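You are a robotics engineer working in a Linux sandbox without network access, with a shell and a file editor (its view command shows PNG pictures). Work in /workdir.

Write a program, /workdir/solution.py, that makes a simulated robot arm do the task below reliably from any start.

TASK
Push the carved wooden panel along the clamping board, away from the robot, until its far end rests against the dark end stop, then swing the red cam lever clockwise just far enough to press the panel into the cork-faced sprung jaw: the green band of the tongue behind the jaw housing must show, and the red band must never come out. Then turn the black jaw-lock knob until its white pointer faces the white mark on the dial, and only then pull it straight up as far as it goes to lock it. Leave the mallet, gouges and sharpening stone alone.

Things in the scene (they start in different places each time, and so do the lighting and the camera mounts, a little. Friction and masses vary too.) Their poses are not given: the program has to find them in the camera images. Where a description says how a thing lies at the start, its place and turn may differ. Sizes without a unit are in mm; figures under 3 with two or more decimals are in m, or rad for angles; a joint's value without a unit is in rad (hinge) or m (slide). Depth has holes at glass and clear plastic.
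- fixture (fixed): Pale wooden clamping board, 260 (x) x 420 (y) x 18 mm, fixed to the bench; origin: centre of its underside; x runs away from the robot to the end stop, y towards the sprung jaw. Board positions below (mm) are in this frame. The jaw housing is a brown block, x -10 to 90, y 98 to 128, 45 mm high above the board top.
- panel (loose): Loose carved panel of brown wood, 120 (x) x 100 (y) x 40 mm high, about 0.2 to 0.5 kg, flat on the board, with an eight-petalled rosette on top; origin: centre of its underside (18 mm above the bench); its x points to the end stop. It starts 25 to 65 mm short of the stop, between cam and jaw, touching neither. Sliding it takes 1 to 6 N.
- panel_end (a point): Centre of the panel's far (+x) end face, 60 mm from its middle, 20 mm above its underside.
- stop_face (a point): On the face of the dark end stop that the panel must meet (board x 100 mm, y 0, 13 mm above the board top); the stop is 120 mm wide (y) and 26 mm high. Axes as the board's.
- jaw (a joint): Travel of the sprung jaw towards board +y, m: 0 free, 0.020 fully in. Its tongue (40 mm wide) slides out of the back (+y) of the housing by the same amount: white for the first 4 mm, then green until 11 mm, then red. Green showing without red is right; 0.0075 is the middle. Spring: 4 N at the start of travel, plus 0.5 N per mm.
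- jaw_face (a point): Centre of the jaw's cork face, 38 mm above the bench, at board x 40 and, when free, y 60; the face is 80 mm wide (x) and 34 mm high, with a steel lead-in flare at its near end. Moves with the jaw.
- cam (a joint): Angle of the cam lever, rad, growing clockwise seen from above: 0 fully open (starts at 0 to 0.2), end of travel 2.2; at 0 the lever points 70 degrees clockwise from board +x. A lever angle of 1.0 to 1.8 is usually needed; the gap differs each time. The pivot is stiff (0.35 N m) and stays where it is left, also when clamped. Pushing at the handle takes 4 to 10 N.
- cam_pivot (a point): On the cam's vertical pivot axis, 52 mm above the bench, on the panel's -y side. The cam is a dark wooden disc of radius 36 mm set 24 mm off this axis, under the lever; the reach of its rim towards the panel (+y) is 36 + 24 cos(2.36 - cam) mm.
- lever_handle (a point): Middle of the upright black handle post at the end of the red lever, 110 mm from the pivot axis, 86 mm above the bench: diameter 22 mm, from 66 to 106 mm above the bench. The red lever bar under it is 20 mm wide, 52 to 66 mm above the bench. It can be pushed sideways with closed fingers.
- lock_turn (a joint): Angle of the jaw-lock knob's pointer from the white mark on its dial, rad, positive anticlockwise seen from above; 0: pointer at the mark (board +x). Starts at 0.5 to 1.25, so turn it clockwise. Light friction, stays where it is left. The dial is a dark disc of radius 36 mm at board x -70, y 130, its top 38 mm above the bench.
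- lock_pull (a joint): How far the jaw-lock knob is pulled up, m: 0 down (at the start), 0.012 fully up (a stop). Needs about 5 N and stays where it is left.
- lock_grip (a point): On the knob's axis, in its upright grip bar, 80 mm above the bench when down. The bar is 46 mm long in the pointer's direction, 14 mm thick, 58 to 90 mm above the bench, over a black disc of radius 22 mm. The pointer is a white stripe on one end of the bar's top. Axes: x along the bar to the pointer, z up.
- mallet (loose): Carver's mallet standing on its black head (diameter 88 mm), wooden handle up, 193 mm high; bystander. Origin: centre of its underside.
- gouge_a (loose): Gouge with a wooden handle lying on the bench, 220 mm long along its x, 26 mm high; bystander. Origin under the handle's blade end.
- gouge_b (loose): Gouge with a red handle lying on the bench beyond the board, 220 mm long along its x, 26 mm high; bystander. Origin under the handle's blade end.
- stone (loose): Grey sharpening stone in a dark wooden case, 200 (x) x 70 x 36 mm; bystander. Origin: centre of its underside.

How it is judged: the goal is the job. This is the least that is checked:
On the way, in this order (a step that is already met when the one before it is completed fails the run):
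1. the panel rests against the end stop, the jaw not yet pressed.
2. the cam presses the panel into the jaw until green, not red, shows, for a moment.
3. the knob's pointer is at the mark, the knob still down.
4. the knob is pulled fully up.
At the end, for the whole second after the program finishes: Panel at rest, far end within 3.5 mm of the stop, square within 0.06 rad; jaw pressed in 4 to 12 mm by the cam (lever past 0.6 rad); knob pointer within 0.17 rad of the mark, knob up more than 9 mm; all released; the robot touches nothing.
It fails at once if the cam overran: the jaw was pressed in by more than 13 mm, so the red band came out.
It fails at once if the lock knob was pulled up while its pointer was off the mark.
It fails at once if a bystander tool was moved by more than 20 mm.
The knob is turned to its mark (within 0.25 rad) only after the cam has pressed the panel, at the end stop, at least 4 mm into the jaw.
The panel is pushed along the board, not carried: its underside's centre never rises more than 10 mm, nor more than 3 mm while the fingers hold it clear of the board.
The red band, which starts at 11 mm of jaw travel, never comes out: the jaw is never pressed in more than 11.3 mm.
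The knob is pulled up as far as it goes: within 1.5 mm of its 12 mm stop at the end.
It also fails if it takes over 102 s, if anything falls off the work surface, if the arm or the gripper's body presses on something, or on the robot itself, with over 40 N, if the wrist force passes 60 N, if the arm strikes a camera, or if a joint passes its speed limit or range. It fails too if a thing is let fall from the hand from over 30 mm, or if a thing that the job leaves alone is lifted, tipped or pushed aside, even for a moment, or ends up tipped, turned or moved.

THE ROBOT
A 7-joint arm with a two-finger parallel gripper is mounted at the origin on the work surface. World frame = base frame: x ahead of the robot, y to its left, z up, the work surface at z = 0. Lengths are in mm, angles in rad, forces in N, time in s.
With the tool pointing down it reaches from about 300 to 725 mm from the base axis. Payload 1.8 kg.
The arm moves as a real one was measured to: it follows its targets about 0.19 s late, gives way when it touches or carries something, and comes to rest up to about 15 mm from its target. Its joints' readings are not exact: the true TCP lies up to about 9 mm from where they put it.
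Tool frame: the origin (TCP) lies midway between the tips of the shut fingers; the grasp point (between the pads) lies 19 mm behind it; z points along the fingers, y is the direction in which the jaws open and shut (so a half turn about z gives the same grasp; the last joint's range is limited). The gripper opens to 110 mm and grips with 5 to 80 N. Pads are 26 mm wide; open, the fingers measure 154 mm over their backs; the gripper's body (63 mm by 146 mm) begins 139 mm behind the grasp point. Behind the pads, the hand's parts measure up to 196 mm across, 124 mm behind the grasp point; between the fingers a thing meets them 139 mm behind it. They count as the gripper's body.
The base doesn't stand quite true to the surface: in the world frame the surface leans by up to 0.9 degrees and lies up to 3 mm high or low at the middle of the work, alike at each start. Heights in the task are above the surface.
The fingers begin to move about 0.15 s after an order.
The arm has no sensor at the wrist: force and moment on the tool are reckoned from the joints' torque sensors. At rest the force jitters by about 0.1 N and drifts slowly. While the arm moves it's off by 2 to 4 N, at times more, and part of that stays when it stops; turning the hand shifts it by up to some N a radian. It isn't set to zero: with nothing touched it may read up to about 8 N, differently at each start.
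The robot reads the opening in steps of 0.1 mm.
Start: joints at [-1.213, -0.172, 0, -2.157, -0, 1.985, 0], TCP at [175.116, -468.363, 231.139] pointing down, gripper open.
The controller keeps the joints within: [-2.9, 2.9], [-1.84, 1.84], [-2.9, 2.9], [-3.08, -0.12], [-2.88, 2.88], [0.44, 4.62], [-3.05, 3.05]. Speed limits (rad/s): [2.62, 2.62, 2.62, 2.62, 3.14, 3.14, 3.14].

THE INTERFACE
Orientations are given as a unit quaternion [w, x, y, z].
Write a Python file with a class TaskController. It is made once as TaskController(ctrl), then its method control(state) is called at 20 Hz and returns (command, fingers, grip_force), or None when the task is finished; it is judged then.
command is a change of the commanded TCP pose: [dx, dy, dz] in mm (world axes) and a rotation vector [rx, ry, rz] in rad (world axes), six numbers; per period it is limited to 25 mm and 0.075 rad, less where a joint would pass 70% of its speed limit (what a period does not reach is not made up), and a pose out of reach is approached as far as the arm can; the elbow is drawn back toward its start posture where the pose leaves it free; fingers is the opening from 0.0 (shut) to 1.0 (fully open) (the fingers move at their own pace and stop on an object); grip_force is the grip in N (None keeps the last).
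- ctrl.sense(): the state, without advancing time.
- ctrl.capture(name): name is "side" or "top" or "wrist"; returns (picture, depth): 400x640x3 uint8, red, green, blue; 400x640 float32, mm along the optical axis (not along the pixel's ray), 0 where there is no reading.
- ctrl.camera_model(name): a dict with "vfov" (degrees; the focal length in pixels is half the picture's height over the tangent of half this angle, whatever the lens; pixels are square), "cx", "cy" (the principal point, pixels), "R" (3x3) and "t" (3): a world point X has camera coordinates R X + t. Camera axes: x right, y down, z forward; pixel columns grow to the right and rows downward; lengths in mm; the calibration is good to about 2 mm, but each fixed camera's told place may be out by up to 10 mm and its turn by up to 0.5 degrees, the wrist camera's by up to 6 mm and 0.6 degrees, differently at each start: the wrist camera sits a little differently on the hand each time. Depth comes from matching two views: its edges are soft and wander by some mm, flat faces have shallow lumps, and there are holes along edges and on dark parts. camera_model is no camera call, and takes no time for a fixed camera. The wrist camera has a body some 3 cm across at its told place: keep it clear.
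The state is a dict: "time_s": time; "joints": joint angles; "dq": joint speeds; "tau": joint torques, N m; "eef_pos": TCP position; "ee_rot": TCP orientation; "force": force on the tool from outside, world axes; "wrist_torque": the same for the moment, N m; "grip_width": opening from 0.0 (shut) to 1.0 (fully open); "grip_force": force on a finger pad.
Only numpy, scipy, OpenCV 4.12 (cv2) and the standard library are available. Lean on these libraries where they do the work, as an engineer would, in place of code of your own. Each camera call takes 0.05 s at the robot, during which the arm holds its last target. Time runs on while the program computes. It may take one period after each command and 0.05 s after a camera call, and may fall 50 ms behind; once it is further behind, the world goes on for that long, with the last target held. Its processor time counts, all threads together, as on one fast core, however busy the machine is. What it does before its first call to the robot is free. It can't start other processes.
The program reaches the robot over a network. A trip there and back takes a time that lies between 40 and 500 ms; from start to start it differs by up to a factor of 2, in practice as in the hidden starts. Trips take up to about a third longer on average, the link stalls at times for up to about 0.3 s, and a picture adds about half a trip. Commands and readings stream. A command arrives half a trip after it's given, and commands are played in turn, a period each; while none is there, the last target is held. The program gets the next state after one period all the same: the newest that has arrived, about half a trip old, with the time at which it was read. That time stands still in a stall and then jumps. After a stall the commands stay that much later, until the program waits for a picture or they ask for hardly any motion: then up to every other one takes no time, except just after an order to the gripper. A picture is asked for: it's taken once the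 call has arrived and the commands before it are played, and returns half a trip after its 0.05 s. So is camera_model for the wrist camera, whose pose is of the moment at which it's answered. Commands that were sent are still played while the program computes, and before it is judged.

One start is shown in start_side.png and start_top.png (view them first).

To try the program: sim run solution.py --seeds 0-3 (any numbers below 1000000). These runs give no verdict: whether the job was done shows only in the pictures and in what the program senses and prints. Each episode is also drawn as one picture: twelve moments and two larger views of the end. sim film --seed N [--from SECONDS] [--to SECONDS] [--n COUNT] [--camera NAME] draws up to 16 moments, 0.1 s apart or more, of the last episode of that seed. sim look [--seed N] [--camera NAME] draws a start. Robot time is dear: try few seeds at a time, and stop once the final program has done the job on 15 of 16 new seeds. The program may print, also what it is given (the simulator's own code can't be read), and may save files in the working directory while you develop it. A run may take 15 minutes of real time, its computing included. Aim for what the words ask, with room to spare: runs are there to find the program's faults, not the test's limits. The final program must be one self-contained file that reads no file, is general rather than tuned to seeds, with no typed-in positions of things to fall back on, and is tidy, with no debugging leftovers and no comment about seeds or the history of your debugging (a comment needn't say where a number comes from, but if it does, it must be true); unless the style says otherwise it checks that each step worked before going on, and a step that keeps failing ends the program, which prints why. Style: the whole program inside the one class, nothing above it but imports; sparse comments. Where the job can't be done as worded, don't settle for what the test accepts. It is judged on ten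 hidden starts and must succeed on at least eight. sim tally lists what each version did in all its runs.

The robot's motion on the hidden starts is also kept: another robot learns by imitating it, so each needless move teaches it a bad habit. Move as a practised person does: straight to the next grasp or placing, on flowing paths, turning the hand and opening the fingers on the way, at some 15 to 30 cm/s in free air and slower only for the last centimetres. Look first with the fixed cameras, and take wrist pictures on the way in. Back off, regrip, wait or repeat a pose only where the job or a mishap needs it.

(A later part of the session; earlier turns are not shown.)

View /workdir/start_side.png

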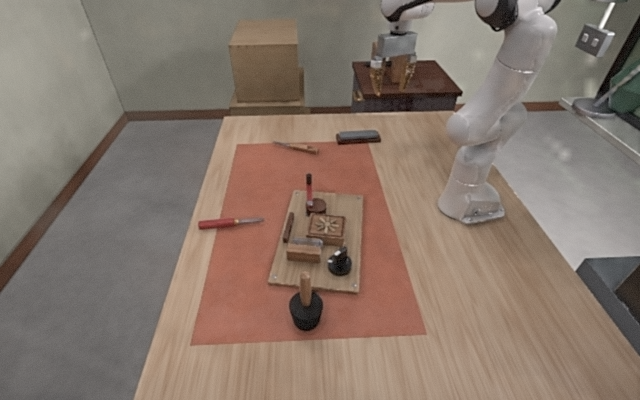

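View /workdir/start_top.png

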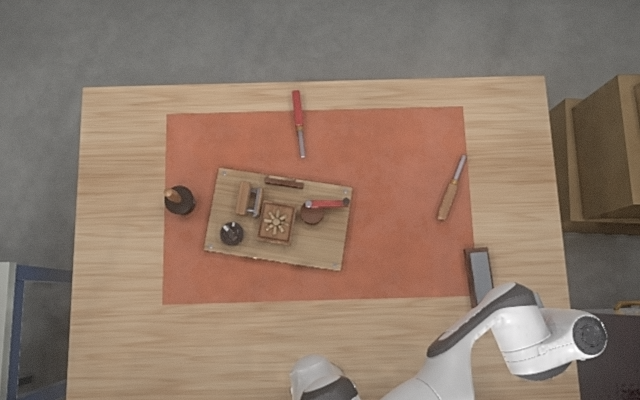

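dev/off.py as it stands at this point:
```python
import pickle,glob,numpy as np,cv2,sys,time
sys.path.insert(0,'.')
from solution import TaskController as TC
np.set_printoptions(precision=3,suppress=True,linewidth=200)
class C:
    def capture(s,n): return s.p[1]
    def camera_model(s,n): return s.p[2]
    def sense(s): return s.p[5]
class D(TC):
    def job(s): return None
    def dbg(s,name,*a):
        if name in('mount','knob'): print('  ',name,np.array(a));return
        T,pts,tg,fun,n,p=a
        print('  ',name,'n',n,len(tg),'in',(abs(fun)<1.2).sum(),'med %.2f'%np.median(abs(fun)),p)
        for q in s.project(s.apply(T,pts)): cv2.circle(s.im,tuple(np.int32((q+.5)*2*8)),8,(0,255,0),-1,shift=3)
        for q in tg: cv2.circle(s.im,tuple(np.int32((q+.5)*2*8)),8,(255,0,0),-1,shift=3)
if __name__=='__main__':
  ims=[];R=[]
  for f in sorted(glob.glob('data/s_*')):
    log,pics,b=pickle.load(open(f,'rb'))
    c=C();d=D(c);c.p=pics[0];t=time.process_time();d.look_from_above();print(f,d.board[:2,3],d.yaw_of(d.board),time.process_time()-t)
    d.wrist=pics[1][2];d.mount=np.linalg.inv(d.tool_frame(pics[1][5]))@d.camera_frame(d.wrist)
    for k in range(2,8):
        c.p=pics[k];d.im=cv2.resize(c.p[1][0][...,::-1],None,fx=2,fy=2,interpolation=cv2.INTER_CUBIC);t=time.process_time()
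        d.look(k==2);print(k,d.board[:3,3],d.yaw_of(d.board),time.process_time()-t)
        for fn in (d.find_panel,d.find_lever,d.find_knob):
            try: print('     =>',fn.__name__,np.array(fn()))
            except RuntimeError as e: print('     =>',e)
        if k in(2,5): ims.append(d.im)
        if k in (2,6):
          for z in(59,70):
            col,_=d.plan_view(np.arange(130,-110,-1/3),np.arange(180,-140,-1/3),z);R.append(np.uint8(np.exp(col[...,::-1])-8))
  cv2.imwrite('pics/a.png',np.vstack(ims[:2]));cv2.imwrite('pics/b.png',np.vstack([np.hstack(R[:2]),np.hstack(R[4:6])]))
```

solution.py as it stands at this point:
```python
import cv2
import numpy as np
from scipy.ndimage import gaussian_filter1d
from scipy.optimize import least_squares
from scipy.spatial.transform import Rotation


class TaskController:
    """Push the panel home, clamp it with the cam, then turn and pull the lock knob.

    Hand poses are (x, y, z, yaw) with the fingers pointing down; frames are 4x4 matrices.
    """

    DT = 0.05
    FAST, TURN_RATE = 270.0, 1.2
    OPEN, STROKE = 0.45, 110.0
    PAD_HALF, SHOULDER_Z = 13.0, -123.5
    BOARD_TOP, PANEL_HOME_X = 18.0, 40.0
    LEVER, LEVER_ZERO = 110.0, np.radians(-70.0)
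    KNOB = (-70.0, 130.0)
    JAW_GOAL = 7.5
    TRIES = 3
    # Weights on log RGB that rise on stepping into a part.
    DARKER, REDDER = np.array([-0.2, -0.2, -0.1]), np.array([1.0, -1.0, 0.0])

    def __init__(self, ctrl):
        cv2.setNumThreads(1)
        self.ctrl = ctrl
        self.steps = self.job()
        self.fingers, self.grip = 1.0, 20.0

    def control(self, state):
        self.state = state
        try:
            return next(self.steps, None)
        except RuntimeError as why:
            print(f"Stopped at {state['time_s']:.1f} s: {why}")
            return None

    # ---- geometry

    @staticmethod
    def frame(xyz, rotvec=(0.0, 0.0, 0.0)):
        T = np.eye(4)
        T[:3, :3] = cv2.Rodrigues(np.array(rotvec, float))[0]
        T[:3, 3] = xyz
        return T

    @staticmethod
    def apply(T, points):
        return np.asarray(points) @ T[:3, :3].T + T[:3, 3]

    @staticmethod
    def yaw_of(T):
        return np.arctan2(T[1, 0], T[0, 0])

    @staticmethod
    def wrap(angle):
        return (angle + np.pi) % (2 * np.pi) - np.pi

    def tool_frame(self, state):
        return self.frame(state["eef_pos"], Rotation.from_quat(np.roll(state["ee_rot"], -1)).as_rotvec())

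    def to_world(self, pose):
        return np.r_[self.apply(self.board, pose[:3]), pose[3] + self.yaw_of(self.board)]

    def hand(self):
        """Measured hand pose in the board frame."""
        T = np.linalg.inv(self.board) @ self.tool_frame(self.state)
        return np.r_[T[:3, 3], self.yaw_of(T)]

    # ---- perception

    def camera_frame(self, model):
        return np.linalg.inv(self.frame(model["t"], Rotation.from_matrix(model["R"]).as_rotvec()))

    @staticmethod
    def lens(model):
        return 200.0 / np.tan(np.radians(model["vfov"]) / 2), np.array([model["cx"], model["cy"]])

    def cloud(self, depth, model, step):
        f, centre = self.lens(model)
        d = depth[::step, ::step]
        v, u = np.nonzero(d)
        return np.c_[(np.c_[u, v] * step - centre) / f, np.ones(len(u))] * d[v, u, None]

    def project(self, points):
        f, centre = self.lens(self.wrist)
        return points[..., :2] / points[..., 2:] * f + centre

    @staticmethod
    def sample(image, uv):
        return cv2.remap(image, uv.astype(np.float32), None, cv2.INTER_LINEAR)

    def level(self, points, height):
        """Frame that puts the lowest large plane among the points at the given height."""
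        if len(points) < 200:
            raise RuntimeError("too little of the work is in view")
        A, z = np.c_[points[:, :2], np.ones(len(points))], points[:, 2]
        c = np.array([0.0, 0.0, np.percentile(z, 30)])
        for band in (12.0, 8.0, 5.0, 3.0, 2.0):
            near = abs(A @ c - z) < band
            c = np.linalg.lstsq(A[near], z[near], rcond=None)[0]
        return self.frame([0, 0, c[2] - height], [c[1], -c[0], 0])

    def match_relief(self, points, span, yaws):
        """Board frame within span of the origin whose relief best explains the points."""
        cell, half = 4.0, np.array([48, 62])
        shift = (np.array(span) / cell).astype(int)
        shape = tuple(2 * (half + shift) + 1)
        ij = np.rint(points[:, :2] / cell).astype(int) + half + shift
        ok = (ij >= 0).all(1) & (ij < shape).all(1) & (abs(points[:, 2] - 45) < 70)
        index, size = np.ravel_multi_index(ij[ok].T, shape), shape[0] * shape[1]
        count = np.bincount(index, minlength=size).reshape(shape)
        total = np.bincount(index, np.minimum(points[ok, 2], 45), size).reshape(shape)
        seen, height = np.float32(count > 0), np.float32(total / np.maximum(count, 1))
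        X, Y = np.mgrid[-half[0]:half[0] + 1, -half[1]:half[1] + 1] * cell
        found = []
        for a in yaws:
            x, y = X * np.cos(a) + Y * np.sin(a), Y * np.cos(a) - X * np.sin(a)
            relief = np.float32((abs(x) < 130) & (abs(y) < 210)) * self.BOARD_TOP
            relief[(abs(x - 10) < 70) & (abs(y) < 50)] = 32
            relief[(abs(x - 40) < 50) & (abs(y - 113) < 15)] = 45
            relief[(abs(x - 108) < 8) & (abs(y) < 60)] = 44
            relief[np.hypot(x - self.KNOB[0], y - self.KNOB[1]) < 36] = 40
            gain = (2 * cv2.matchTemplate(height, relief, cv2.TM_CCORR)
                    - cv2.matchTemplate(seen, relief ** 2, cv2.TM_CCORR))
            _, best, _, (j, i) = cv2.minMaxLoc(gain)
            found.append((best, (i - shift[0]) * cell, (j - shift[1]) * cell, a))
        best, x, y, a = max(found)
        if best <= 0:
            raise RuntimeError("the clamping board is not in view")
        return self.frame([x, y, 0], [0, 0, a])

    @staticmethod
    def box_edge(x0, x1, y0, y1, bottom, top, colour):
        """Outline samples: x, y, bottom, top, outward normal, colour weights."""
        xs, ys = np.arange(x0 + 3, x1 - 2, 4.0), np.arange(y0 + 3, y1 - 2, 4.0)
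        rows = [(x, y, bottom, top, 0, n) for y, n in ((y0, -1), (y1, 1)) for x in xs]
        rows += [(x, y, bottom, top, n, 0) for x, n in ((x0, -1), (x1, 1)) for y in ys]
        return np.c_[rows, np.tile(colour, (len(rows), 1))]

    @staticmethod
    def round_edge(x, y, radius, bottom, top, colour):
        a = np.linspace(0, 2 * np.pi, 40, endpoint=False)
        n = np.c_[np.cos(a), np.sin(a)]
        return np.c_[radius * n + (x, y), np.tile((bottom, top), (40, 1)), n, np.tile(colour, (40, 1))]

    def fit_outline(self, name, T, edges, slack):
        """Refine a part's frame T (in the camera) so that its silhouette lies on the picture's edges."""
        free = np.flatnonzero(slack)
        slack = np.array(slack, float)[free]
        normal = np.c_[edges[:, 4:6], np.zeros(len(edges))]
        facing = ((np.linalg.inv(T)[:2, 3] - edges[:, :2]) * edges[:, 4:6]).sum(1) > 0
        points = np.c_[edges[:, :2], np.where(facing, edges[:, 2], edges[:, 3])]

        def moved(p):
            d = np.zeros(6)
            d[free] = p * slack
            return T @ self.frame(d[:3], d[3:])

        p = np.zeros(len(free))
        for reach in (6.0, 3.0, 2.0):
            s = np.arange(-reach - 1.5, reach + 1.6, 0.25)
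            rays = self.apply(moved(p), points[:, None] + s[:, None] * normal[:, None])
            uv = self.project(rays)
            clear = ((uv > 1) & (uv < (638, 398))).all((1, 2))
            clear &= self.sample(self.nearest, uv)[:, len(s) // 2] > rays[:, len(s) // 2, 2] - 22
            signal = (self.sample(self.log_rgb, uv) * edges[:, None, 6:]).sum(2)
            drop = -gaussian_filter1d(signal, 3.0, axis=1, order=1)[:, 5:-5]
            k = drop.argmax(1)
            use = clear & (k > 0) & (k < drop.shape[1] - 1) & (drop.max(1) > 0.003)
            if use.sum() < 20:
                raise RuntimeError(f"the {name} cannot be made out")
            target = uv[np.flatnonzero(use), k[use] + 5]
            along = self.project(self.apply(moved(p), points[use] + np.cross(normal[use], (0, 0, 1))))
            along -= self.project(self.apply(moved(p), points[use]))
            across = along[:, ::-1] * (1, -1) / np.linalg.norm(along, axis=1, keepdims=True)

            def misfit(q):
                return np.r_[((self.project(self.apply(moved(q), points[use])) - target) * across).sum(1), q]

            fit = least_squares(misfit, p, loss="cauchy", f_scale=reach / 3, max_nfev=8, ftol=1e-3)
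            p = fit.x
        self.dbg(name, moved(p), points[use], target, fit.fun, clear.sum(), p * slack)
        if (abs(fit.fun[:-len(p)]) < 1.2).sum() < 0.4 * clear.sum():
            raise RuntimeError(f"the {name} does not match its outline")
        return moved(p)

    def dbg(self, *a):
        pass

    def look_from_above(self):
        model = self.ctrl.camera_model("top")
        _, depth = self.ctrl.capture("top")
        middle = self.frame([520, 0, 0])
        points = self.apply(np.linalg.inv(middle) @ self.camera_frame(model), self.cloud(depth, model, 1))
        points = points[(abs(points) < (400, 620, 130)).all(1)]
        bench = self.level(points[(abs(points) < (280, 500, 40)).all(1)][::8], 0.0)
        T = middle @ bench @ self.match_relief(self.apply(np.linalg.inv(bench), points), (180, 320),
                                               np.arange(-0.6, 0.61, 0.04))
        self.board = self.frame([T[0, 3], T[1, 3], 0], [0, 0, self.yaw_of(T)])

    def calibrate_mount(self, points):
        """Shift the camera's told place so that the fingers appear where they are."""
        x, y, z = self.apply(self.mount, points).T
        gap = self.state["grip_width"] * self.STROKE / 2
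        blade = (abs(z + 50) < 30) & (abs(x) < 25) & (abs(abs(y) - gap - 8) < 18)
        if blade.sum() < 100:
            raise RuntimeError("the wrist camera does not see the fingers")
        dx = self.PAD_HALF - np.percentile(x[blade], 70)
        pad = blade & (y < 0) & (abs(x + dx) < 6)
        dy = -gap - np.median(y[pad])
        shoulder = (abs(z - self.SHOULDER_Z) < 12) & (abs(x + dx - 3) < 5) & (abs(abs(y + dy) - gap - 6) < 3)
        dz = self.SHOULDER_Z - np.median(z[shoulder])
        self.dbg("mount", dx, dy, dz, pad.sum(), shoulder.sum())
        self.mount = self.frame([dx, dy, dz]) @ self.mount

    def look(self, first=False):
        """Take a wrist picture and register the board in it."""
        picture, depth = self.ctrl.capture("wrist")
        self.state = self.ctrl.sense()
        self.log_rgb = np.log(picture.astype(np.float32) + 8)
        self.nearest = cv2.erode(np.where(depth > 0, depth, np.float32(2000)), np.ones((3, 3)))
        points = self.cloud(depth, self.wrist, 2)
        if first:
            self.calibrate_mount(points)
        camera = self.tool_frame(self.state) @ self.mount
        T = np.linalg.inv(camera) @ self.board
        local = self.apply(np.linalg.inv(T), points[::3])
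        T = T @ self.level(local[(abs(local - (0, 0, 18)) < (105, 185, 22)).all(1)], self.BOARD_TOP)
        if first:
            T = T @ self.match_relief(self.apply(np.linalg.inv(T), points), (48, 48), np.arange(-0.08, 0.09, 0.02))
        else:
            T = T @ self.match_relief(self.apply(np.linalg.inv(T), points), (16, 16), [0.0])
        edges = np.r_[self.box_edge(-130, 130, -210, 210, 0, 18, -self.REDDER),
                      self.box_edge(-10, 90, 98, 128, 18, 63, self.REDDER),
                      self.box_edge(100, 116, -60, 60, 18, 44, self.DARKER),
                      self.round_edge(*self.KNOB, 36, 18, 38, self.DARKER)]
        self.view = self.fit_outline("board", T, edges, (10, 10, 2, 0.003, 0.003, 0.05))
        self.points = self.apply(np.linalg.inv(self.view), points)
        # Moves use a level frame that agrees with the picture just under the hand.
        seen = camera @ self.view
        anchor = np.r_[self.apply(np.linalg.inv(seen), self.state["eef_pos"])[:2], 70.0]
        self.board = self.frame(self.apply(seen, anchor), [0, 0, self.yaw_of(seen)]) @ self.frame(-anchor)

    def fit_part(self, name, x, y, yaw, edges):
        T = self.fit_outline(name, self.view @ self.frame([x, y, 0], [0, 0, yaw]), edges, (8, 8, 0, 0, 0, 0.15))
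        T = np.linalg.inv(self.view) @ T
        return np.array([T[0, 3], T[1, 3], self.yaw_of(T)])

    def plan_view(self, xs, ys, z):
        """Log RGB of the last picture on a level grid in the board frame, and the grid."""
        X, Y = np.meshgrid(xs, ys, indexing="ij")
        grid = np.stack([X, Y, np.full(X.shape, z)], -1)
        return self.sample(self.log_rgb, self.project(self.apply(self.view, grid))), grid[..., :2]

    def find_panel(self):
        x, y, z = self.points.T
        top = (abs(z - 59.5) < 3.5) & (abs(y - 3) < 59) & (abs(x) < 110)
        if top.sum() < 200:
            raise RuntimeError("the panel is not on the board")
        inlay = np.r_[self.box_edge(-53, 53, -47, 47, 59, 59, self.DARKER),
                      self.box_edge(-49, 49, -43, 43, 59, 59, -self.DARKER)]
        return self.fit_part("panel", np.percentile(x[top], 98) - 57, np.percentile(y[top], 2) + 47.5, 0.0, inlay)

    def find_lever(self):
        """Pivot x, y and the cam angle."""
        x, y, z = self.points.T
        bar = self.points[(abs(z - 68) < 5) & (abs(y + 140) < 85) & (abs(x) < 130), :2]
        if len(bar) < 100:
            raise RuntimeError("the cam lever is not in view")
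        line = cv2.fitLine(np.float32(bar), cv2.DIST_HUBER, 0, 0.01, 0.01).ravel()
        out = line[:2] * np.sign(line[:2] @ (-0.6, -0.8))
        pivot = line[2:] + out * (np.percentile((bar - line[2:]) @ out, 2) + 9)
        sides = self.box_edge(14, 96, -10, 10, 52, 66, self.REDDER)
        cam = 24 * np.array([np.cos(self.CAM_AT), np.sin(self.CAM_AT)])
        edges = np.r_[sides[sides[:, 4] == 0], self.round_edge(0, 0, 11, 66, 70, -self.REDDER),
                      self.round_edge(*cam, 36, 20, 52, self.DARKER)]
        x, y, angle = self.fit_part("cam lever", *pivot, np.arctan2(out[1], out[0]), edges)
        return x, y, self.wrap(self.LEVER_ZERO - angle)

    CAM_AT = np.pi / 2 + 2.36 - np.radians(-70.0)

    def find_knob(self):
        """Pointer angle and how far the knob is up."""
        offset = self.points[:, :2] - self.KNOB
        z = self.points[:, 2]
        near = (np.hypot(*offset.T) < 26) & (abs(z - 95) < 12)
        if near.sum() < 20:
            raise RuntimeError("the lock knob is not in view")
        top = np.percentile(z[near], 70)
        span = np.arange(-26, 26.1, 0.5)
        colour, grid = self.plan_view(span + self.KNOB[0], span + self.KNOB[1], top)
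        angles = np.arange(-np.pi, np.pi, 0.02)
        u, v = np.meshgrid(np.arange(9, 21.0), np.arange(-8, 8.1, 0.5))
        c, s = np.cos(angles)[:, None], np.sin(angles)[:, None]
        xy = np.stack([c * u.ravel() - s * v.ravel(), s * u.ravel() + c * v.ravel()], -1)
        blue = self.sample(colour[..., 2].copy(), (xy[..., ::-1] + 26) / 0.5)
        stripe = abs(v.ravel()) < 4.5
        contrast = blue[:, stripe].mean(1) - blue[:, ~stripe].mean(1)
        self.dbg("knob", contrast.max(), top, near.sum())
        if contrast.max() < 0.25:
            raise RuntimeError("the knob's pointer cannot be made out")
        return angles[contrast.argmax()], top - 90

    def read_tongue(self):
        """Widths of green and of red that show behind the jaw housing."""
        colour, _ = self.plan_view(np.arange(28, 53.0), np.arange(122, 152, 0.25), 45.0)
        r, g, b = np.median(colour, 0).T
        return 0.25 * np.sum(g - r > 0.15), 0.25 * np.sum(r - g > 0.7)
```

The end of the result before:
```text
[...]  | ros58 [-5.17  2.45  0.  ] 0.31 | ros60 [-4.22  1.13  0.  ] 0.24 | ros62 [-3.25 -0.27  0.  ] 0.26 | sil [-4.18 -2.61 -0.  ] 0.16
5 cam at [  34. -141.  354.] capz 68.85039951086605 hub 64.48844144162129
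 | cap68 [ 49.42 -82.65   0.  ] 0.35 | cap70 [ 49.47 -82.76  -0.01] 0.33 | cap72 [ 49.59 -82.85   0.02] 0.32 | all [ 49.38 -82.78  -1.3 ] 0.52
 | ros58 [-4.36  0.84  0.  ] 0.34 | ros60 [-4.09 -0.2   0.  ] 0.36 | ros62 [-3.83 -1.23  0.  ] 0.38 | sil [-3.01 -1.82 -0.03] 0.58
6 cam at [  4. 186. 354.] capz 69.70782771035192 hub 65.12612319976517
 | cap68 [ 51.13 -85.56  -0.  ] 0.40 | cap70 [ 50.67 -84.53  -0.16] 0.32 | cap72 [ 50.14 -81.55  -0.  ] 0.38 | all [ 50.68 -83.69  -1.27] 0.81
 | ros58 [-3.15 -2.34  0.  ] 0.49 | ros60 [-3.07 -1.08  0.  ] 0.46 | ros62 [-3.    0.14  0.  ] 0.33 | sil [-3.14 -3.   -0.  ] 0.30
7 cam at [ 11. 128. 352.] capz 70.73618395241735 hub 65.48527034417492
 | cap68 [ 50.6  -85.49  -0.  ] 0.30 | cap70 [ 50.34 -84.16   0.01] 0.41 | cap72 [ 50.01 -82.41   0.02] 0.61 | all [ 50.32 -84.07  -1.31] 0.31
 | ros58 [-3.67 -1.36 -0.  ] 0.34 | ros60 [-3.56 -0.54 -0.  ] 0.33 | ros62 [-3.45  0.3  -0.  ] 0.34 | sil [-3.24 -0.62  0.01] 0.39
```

```bash
cd /workdir; cat > dev/cal2.py <<'E'
import sys;sys.path.insert(0,'dev')
from off import *
class Q(D):
    def dbg(s,name,*a):
        if name not in('mount','knob'):
            s.med=np.median(abs(a[3]))
            if name=='board':
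                T,pts,tg,fun,n,p=a;fun=fun[:len(pts)];o=''
                for nm,m in (('y+',pts[:,1]==210),('y-',pts[:,1]==-210),('x+',pts[:,0]==130),('x-',pts[:,0]==-130),('h+',pts[:,1]==128),('h-',pts[:,1]==98),('hx',(pts[:,0]==-10)),('hX',(pts[:,0]==90)),('s',pts[:,0]==100),('S',pts[:,0]==116)):
                    if m.sum()>3:o+=' %s %.2f(%d)'%(nm,np.median(fun[m]),m.sum())
                print(o,p)
                D.dbg(s,name,*a)
ims=[]
for f in sorted(glob.glob('data/s_*')):
    log,pics,b=pickle.load(open(f,'rb'))
    c=C();d=Q(c);c.p=pics[0];d.look_from_above()
    d.wrist=pics[1][2];d.mount=np.linalg.inv(d.tool_frame(pics[1][5]))@d.camera_frame(d.wrist)
    for k in range(2,8):
        c.p=pics[k];d.im=cv2.resize(c.p[1][0][...,::-1],None,fx=2,fy=2,interpolation=cv2.INTER_CUBIC);d.look(k==2)
        if k in(2,5):
            l=d.log_rgb;ch=np.uint8(np.clip((l[...,0]-l[...,1])*400,0,255));ims.append(np.vstack([d.im[:520],cv2.cvtColor(cv2.resize(ch,None,fx=2,fy=2),8)[:520]]))
cv2.imwrite('pics/a.png',np.vstack(ims[2:]))
E
python3 dev/cal2.py | grep -v board
```

View /workdir/pics/a.png

```text
 y+ -0.00(60) y- 0.03(53) x- 0.01(72) h+ 0.44(24) h- 1.72(18) hx -0.32(7) hX 0.43(7) s 0.53(29) [ 1.681 -0.152 -0.734  0.003 -0.001 -0.002]
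 y+ -0.00(50) y- 0.01(49) x- -0.02(81) h+ 0.33(17) h- 2.33(16) hx 0.38(4) [ 2.101 -2.773 -0.712  0.003 -0.     0.002]
 y- -0.17(26) x+ 0.06(89) x- 0.08(27) hx 0.98(4) hX 1.96(6) s 0.64(29) S 0.54(23) [ 0.366  0.054 -0.523 -0.     0.006 -0.004]
 y+ -0.37(4) y- 0.19(55) x+ -0.25(81) x- -0.26(52) h+ 0.43(23) hx 1.63(6) hX 0.67(7) s -2.10(10) S 0.42(29) [ 1.121 -2.022 -1.054  0.002  0.001  0.002]
 y+ -0.20(57) y- 0.01(26) x+ -0.01(77) x- 0.00(40) h+ 1.38(15) h- 0.20(17) hx -0.77(7) hX -0.12(7) s 1.17(29) S 0.26(29) [ 0.609  0.7   -0.472 -0.001 -0.007 -0.   ]
 y+ -0.01(52) x- 0.01(80) h+ 0.07(24) h- -0.00(23) hX 1.04(7) s 0.19(26) [ 3.193 -2.078  0.533 -0.005 -0.004  0.001]
 y+ 0.01(57) y- 0.01(52) x- 0.01(76) h+ 0.67(18) h- 0.55(13) hx -0.59(7) [ 2.071 -3.592  0.32   0.01  -0.     0.006]
 y+ -0.00(48) y- -0.01(45) x- 0.01(89) h+ 3.15(6) h- 0.26(14) [ 5.782 -0.974  0.135 -0.001  0.     0.006]
 y- -0.14(32) x+ -0.06(88) x- 0.09(19) hx 1.12(5) hX 1.36(6) s 0.36(29) S 0.80(29) [ 2.381  1.39   0.276 -0.001  0.    -0.005]
 y+ 0.31(7) y- -0.03(53) x- 0.01(59) hx 0.22(6) hX 1.69(6) s 0.12(29) [ 2.656 -0.198  1.042 -0.001 -0.001  0.002]
 y+ -0.16(58) y- -0.14(18) x+ -0.02(69) x- 0.00(34) h- -1.92(23) hx 0.73(7) hX 0.51(7) s 1.75(29) S 0.26(29) [-2.79   2.305  0.113 -0.002 -0.002 -0.001]
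 y+ 0.03(49) x- -0.01(84) h+ 2.03(18) h- 0.16(23) hx 0.32(7) [ 2.655 -1.41  -0.31   0.005  0.    -0.001]
```

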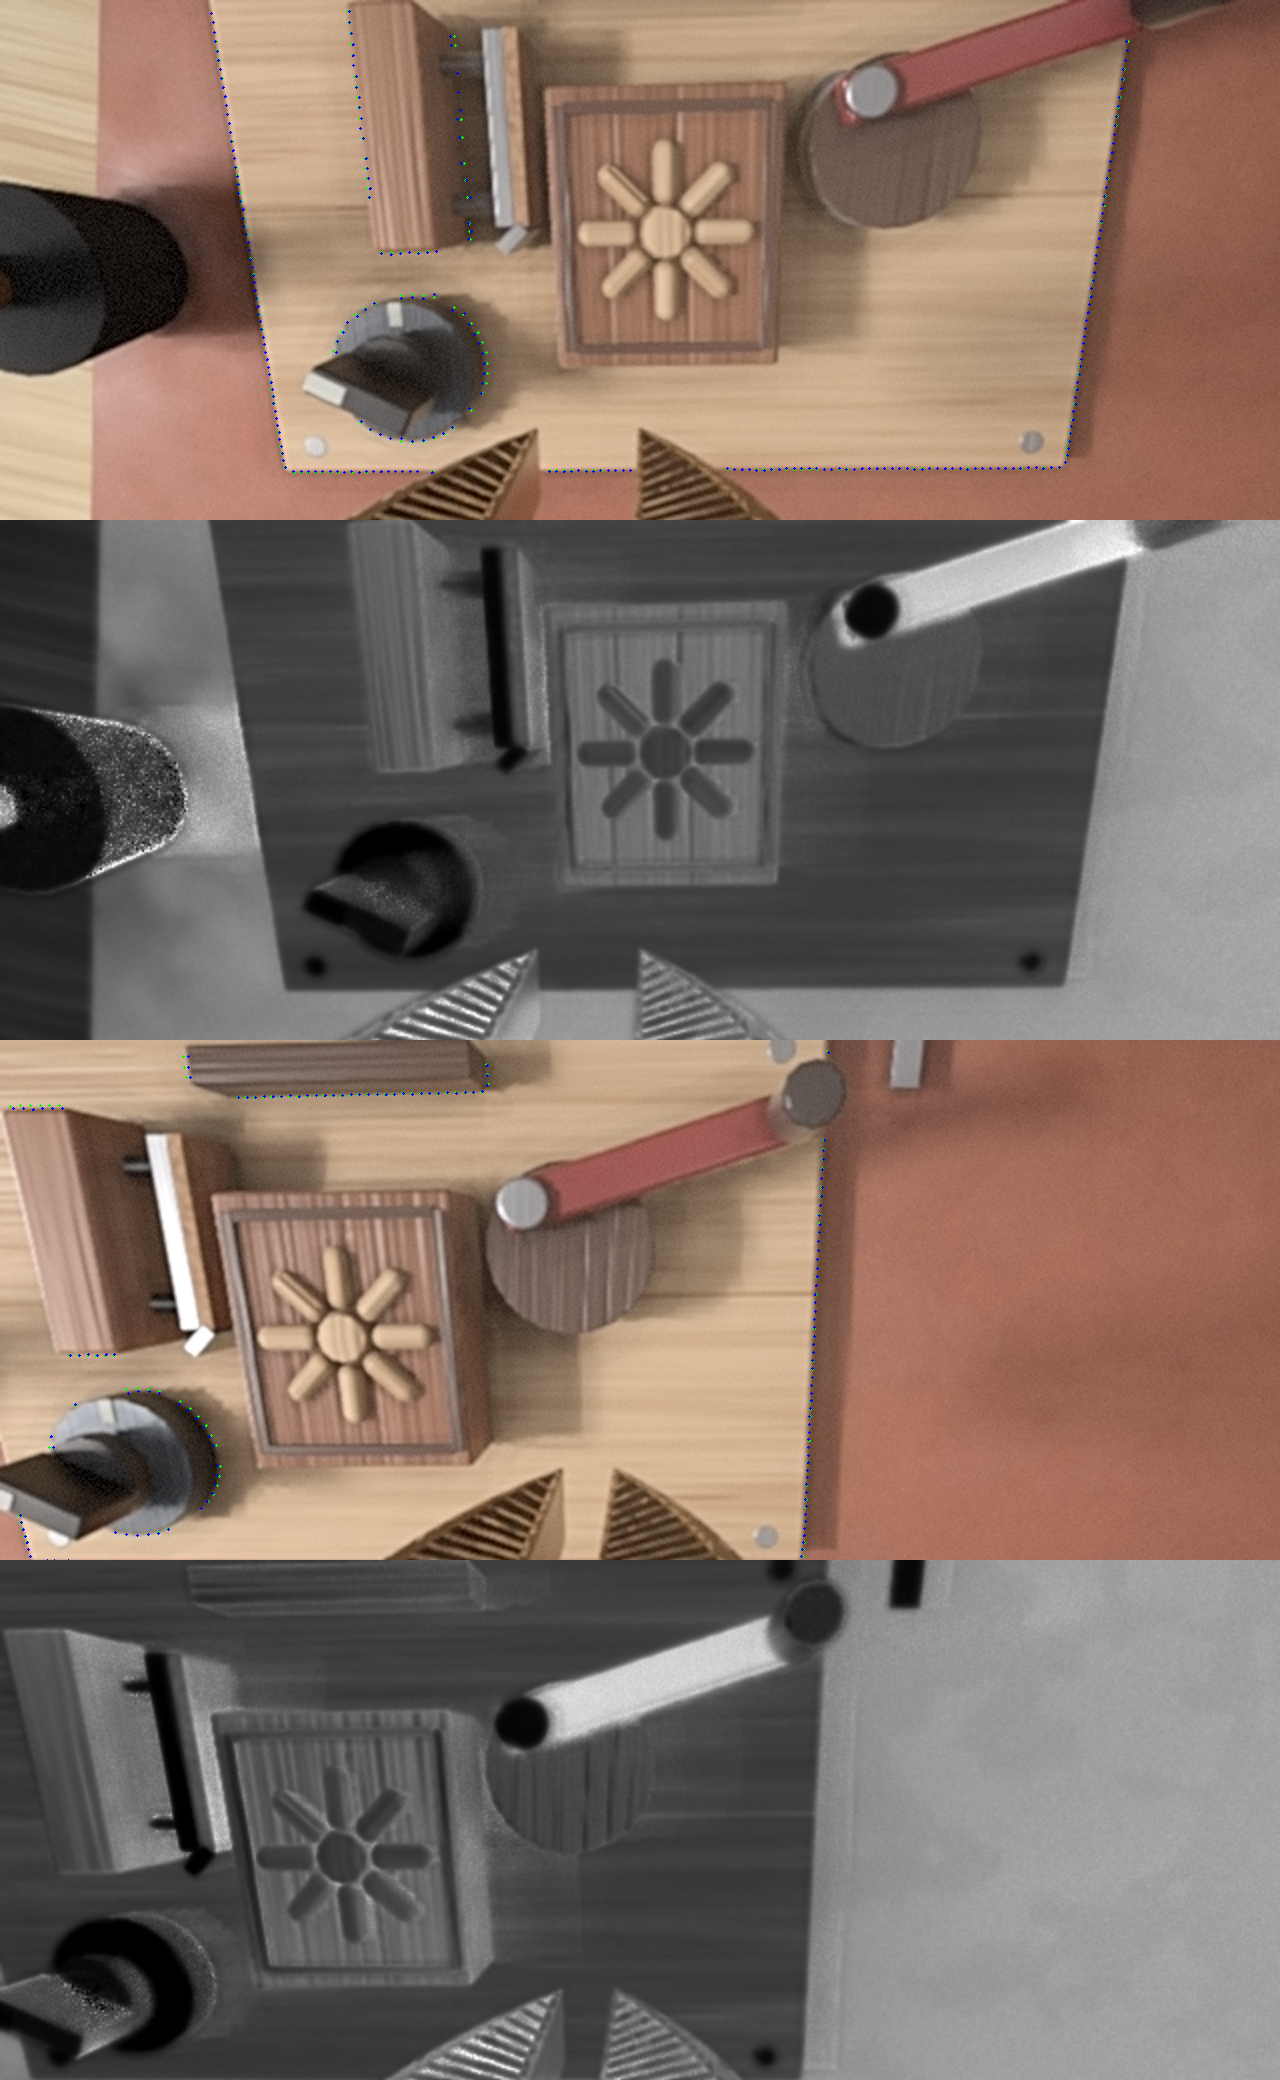

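```bash
cd /workdir; python3 - <<'E'
s=open('solution.py').read()
a=s.index("            def misfit(q):"); b=s.index("        return moved(p)")
s=s[:a]+'''            def misfit(q):
                r = ((self.project(self.apply(moved(q), points[use])) - target) * across).sum(1)
                return np.r_[r / np.sqrt(1 + abs(r) * 4 / reach), q]

            fit = least_squares(misfit, p, max_nfev=8, ftol=1e-3)
            p = fit.x
        self.dbg(name, moved(p), points[use], target, fit.fun, clear.sum(), p * slack)
        if (abs(fit.fun[:-len(p)]) < 0.7).sum() < 0.4 * clear.sum():
            raise RuntimeError(f"the {name} does not match its outline")
'''+s[b:]
s=s.replace("(10, 10, 2, 0.003, 0.003, 0.05)","(10, 10, 2, 0.0015, 0.0015, 0.05)")
s=s.replace("if use.sum() < 20:","if use.sum() < 10:")
s=s.replace('''    def fit_part(self, name, x, y, yaw, edges):
        T = self.fit_outline(name, self.view @ self.frame([x, y, 0], [0, 0, yaw]), edges, (8, 8, 0, 0, 0, 0.15))''','''    def fit_part(self, name, x, y, yaw, edges, slack=(8, 8, 0, 0, 0, 0.15)):
        T = self.fit_outline(name, self.view @ self.frame([x, y, 0], [0, 0, yaw]), edges, slack)''')
a=s.index("        inlay = "); b=s.index("    def find_lever")
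s=s[:a]+'''        petals = []
        for a in np.arange(8) * np.pi / 4:
            out, side = np.array([np.cos(a), np.sin(a)]), np.array([-np.sin(a), np.cos(a)])
            petals += [np.r_[r * out + 5 * n, 61.5, 61.5, n, self.PALER] for r in range(17, 34, 3) for n in (side, -side)]
        return self.fit_part("panel", np.percentile(x[top], 98) - 57, np.percentile(y[top], 2) + 46.5, 0.0,
                             np.array(petals))

    def find_jaw(self, guess):
        """Jaw travel, from the seam between its cork and its steel plate."""
        seam = np.array([np.r_[x, 66, 55, 55, 0, -1, -self.REDDER] for x in range(4, 77, 2)])
        return self.fit_part("jaw", 0.0, guess, 0.0, seam, (0, 8, 0, 0, 0, 0))[1]

'''+s[b:]
a=s.index("        cam = 24 *"); b=s.index("        x, y, angle = self.fit_part")
s=s[:a]+'''        edges = np.r_[sides[sides[:, 4] == 0], self.round_edge(0, 0, 10, 66, 71.5, -self.REDDER),
                      self.round_edge(self.LEVER, 0, 11, 66, 106, -self.REDDER)]
'''+s[b:]
s=s.replace("    CAM_AT = np.pi / 2 + 2.36 - np.radians(-70.0)\n\n","")
s=s.replace("    DARKER, REDDER = np.array([-0.2, -0.2, -0.1]), np.array([1.0, -1.0, 0.0])","    DARKER, PALER, REDDER = np.array([[-0.2, -0.2, -0.1], [-0.7, 1.0, 0.0], [1.0, -1.0, 0.0]])")
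s=s.replace("np.arange(-np.pi, np.pi, 0.02)","np.arange(-0.7, 1.8, 0.02)")
s+='''
    # ---- motion

    def send(self, target):
        step, self.target = target - self.target, target
        yield np.r_[step[:3], 0.0, 0.0, step[3]], self.fingers, self.grip
        if np.linalg.norm(self.state["force"] - self.force_zero) > 42:
            raise RuntimeError("the hand is pressing too hard on something")

    def hold(self, seconds):
        for _ in range(round(seconds / self.DT)):
            yield from self.send(self.target)

    def move(self, *legs, blend=0.35):
        """Run through (board pose, speed) legs without stopping, rounding the corners."""
        poses = np.array([self.target] + [self.to_world(np.array(pose, float)) for pose, _ in legs])
        steps = np.diff(poses, axis=0)
        times = np.maximum(np.linalg.norm(steps[:, :3], axis=1) / [speed for _, speed in legs],
                           abs(steps[:, 3]) / self.TURN_RATE)
        times = np.r_[0, np.cumsum(times + 1e-6)]
        window = np.hanning(round(blend / self.DT) + 2)[1:-1]
        ticks = np.arange(2 - len(window), np.ceil(times[-1] / self.DT) + len(window)) * self.DT
        path = [np.convolve(np.interp(ticks, times, axis), window / window.sum(), "valid") for axis in poses.T]
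        for pose in np.transpose(path):
            yield from self.send(pose)

    def settle(self):
        """Wait until the readings show the arm at rest after the last move."""
        yield from self.hold(self.trip + 0.1)
        for _ in range(30):
            before = self.state
            yield from self.send(self.target)
            dt = self.state["time_s"] - before["time_s"]
            if np.linalg.norm(self.state["eef_pos"] - before["eef_pos"]) < 8.0 * dt:
                return

    def commanded(self):
        return np.r_[self.apply(np.linalg.inv(self.board), self.target[:3]), self.target[3] - self.yaw_of(self.board)]

    def load(self):
        """Outside force on the hand in the board frame."""
        return (self.state["force"] - self.force_zero) @ self.board[:3, :3]

    def look_here(self, first=False):
        yield from self.hold(0.25)
        self.look(first)
        self.force_zero = self.state["force"]

    def opening(self):
        return self.state["grip_width"] * self.STROKE

    def grasp(self, width, force):
        self.fingers, self.grip = 0.0, force
        for _ in range(50):
            yield from self.hold(self.DT)
            if self.state["grip_force"] > 0.7 * force:
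                break
        self.dbg("grasp", self.opening(), self.state["grip_force"], self.hand(), self.load())
        return abs(self.opening() - width) < 4

    def release(self):
        self.fingers = self.OPEN
        yield from self.hold(0.3)

    # ---- the job

    def push_panel(self, panel):
        x, y, _ = panel
        behind, home = x - 60 - self.PAD_HALF, self.PANEL_HOME_X - 60 - self.PAD_HALF
        y = np.clip(y, -5, 3)
        yield from self.move(((behind - 20, y, 75, 0), 200), ((behind - 18, y, 33, 0), 150),
                             ((behind - 4, y, 33, 0), 90), ((home - 4, y, 33, 0), 70), ((home + 14, y, 33, 0), 45))
        for _ in range(self.TRIES):
            yield from self.settle()
            self.dbg("push", self.hand(), self.commanded(), self.load())
            if self.hand()[0] > home - 4 and self.load()[0] < -7:
                break
            yield from self.move((self.commanded() + (5, 0, 0, 0), 40))
        return [((home - 10, y, 36, 0), 120), ((home - 14, y, 80, 0), 220)]

    def handle_pose(self, pivot, cam, z):
        a = self.LEVER_ZERO - cam
        return np.array([pivot[0] + self.LEVER * np.cos(a), pivot[1] + self.LEVER * np.sin(a), z, a + 2.4])

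    def cam_for(self, travel):
        """Lever angle at which the cam presses the jaw in by this much."""
        return 2.36 - np.arccos(np.clip((self.gap + travel - 100 - 36) / 24, -1, 0.98))

    def swing_lever(self, pivot, cam, goal):
        seen = self.handle_pose(pivot, cam, 74)
        yield from self.move((seen + (0, 0, 20, 0), 180), (seen, 90))
        if not (yield from self.grasp(22, 25)):
            yield from self.release()
            return [(seen + (0, 0, 50, 0), 200)]
        hand = self.hand()
        along = (seen - hand)[:2] @ (np.cos(hand[3]), np.sin(hand[3]))

        def angle():
            x, y, _, yaw = self.hand()
            return self.wrap(self.LEVER_ZERO - np.arctan2(y + along * np.sin(yaw) - pivot[1],
                                                          x + along * np.cos(yaw) - pivot[0]))

        def pose(c):
            p = self.handle_pose(pivot, c, 74)
            return p - (along * np.cos(p[3]), along * np.sin(p[3]), 0, 0)

        aim = goal + 0.03 * np.sign(goal - cam)
        arc = np.linspace(cam, aim, 20)[1:]
        yield from self.move(*[(pose(c), np.clip(250 * abs(aim - c), 40, 130)) for c in arc])
        for _ in range(self.TRIES + 1):
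            yield from self.settle()
            short = goal - angle()
            self.dbg("swing", goal, aim, angle(), along, self.hand() - self.commanded(), self.load())
            if short * np.sign(goal - cam) < 0.04:
                break
            aim += np.clip(short, -0.12, 0.12)
            yield from self.move((pose(aim), 40))
        here = self.hand()
        self.fingers = self.OPEN
        yield from self.move((here, 60), blend=0.2)
        yield from self.hold(0.1)
        return [(np.r_[here[:2], 125, here[3]], 220)]

    def lock_knob(self, pointer, lift):
        grip = np.r_[self.KNOB, 67 + lift, pointer]
        yield from self.move((grip + (0, 0, 20, 0), 180), (grip, 90))
        if (yield from self.grasp(14, 40)):
            grip[3] = 0.0
            yield from self.move((grip - (0, 0, 1, 0), 50))
            for _ in range(self.TRIES):
                yield from self.settle()
                self.dbg("turn", self.hand(), self.commanded(), self.load(), self.opening())
                if abs(self.hand()[3]) < 0.05:
                    break
                yield from self.move((self.commanded() - (0, 0, 0, self.hand()[3]), 50))
            if abs(self.hand()[3]) < 0.05 and abs(self.opening() - 14) < 2:
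                start, rest = self.hand()[2], self.load()[2]
                yield from self.move((self.commanded() + (0, 0, 22 - lift, 0), 45))
                for _ in range(self.TRIES):
                    yield from self.settle()
                    self.dbg("pull", self.hand(), self.commanded(), self.load(), self.opening())
                    if self.hand()[2] - start > 11 - lift and self.load()[2] - rest < -10:
                        break
                    yield from self.move((self.commanded() + (0, 0, 4, 0), 40))
        yield from self.release()
        yield from self.move((np.r_[self.KNOB, 135, self.commanded()[3]], 200))

    def job(self):
        self.force_zero = self.state["force"]
        self.target = np.r_[self.state["eef_pos"], self.yaw_of(self.tool_frame(self.state))]
        asked = self.ctrl.sense()["time_s"]
        self.wrist = self.ctrl.camera_model("wrist")
        self.mount = np.linalg.inv(self.tool_frame(self.ctrl.sense())) @ self.camera_frame(self.wrist)
        self.trip = np.clip(self.ctrl.sense()["time_s"] - asked, 0.1, 0.6)
        self.look_from_above()

        self.fingers = self.OPEN
        yield from self.move(((-60, 0, 160, 0), self.FAST), blend=0.7)
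        yield from self.look_here(first=True)
        panel, (*pivot, cam), (pointer, lift) = self.find_panel(), self.find_lever(), self.find_knob()
        self.gap = 60 + self.find_jaw(0.0) - pivot[1]
        self.dbg("scene", panel, pivot, cam, pointer, self.gap, self.trip)

        for _ in range(self.TRIES):
            away = yield from self.push_panel(panel)
            over = self.handle_pose(pivot, cam, 138)
            yield from self.move(*away, (np.r_[0.7 * away[-1][0][0] + 0.3 * over[0], 0.3 * over[1], 135, 0.3 * over[3]], self.FAST), (over, self.FAST))
            yield from self.look_here()
            panel = self.find_panel()
            self.dbg("pushed", panel)
            if panel[0] > self.PANEL_HOME_X - 2.5:
                break
            yield from self.move(((panel[0] - 90, panel[1], 135, 0), self.FAST))
        else:
            raise RuntimeError("the panel does not reach the end stop")

        for _ in range(self.TRIES):
            *pivot, cam = self.find_lever()
            self.dbg("lever", pivot, cam)
            away = yield from self.swing_lever(pivot, cam, self.cam_for(self.JAW_GOAL))
            yield from self.move(*away, (np.r_[self.KNOB, 125, pointer], self.FAST), blend=0.45)
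            yield from self.look_here()
            green, red = self.read_tongue()
            self.dbg("tongue", green, red, self.find_jaw(7.5))
            break

        for _ in range(self.TRIES):
            pointer, lift = self.find_knob()
            self.dbg("knob0", pointer, lift)
            yield from self.lock_knob(pointer, 0)
            yield from self.look_here()
            self.dbg("end", self.find_knob(), self.read_tongue(), self.find_jaw(7.5), self.find_panel())
            break
'''
open('solution.py','w').write(s)
E
cat > dev/mk.py <<'E'
# wraps solution.py with logging for development runs
s=open('/workdir/solution.py').read().replace('class TaskController','class Base')
s+='''
import pickle
np.set_printoptions(precision=3,suppress=True,linewidth=200)
class Spy:
    def __init__(s,c): s.c=c;s.pics=[];s.models={}
    def sense(s): return s.c.sense()
    def camera_model(s,n): s.models[n]=s.c.camera_model(n);return s.models[n]
    def capture(s,n):
        p=s.c.capture(n);st=s.c.sense();s.pics.append((n,p,s.models[n],st,st,st));return p
class TaskController(Base):
    def __init__(s,c): super().__init__(Spy(c));s.log=[]
    def dbg(s,name,*a):
        if name in('board','panel','cam lever','jaw'): print('      fit',name,a[4],len(a[2]),(abs(a[3])<.7).sum(),a[5])
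        else: print('%.2f'%s.state['time_s'],name,*[np.round(np.array(x,float),3) for x in a])
    def control(s,st):
        r=None
        try: r=super().control(st)
        finally:
            s.log.append((st,s.target.copy(),s.board.copy(),s.fingers,s.force_zero))
            if r is None:
                n='/workdir/data/r_%d.pkl'%(abs(s.log[0][0]['force'][0])*1e4);print(n)
                pickle.dump((s.log,s.ctrl.pics,s.mount),open(n,'wb'))
        return r
'''
open('/workdir/dev/dbg.py','w').write(s)
E
sed -i 's/d.find_panel,d.find_lever,d.find_knob/d.find_panel,d.find_lever,d.find_knob,lambda:d.find_jaw(0)/' dev/off.py; python3 dev/off.py | grep -E "=>|data|^[0-9]"
```

```text
data/s_517_-47.pkl [516.002 -44.   ] -0.24005761397954778 0.35747897400000017
2 [508.403 -57.151  -0.283] -0.22061485658212124 0.15041840299999998
     => find_panel [-12.478   1.801  -0.018]
     => find_lever [ 49.946 -80.626   0.067]
     => find_knob [1.02  0.886]
     => <lambda> 0.9884539474155929
3 [509.06  -54.865  -0.422] -0.21784446746641836 0.05367430900000003
     => find_panel [-12.551   1.667  -0.021]
     => find_lever [ 50.564 -80.522   0.154]
     => find_knob [1.04  0.886]
     => <lambda> 0.8678314114056995
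4 [507.393 -57.651   3.405] -0.22287110463937274 0.05692378699999989
     => find_panel [-12.693   1.129  -0.023]
     => find_lever [ 48.801 -79.559   0.098]
     => the lock knob is not in view
     => <lambda> 0.5274525018219265
5 [507.05  -58.245  -0.141] -0.22029759135314336 0.06415541000000013
     => find_panel [-12.677   2.171  -0.023]
     => find_lever [ 49.464 -79.387   0.089]
     => find_knob [0.36  0.843]
     => <lambda> -5.04948192303965
6 [510.568 -53.585   0.976] -0.21999017130654905 0.07184938500000015
     => find_panel [-12.436   1.508  -0.017]
     => find_lever [ 50.345 -80.336   0.086]
     => find_knob [1.02  1.175]
     => <lambda> 0.017414223880791724
7 [510.729 -54.513   1.182] -0.21925752945475796 0.05590138900000019
     => find_panel [-12.696   1.816  -0.024]
     => find_lever [ 49.574 -80.168   0.112]
     => find_knob [1.02  0.777]
     => <lambda> 0.2762078161804027
data/s_552_202.pkl [551.989 203.992] 0.239965655195955 0.2765258399999997
2 [562.223 180.349   1.333] 0.24908218766559775 0.1558317889999996
     => find_panel [-3.578  0.311 -0.003]
     => find_lever [ 49.664 -83.088   0.053]
     => find_knob [1.12  0.027]
     => <lambda> -6.044001691155262
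3 [561.62  182.643   0.887] 0.25213636592853245 0.055176728000000175
     => find_panel [-3.707 -0.309  0.002]
     => the cam lever is not in view
     => find_knob [1.12  0.315]
     => the jaw cannot be made out
4 [559.822 177.439   5.603] 0.2471214753240322 0.053960508999999934
     => find_panel [-3.324 -0.196  0.001]
     => find_lever [ 49.429 -81.651   0.076]
     => the knob's pointer cannot be made out
     => <lambda> -5.907143743169939
5 [560.586 178.841   3.056] 0.2500807859448855 0.04975821199999997
     => find_panel [-3.881 -0.61   0.001]
     => find_lever [ 48.98  -82.776   0.054]
     => find_knob [ 0.28 -0.91]
     => the jaw cannot be made out
6 [562.941 183.173   1.277] 0.2489458617526801 0.056462016999999864
     => find_panel [-3.231  0.023  0.002]
     => find_lever [ 50.452 -82.064   0.079]
     => find_knob [1.1  1.21]
     => <lambda> 0.4713932919109993
7 [563.908 182.861   2.058] 0.24981698138395203 0.05633035700000022
     => find_panel [-3.778  0.51  -0.003]
     => find_lever [ 49.559 -81.883   0.102]
     => find_knob [1.14  0.047]
     => <lambda> 0.914158073985547
```

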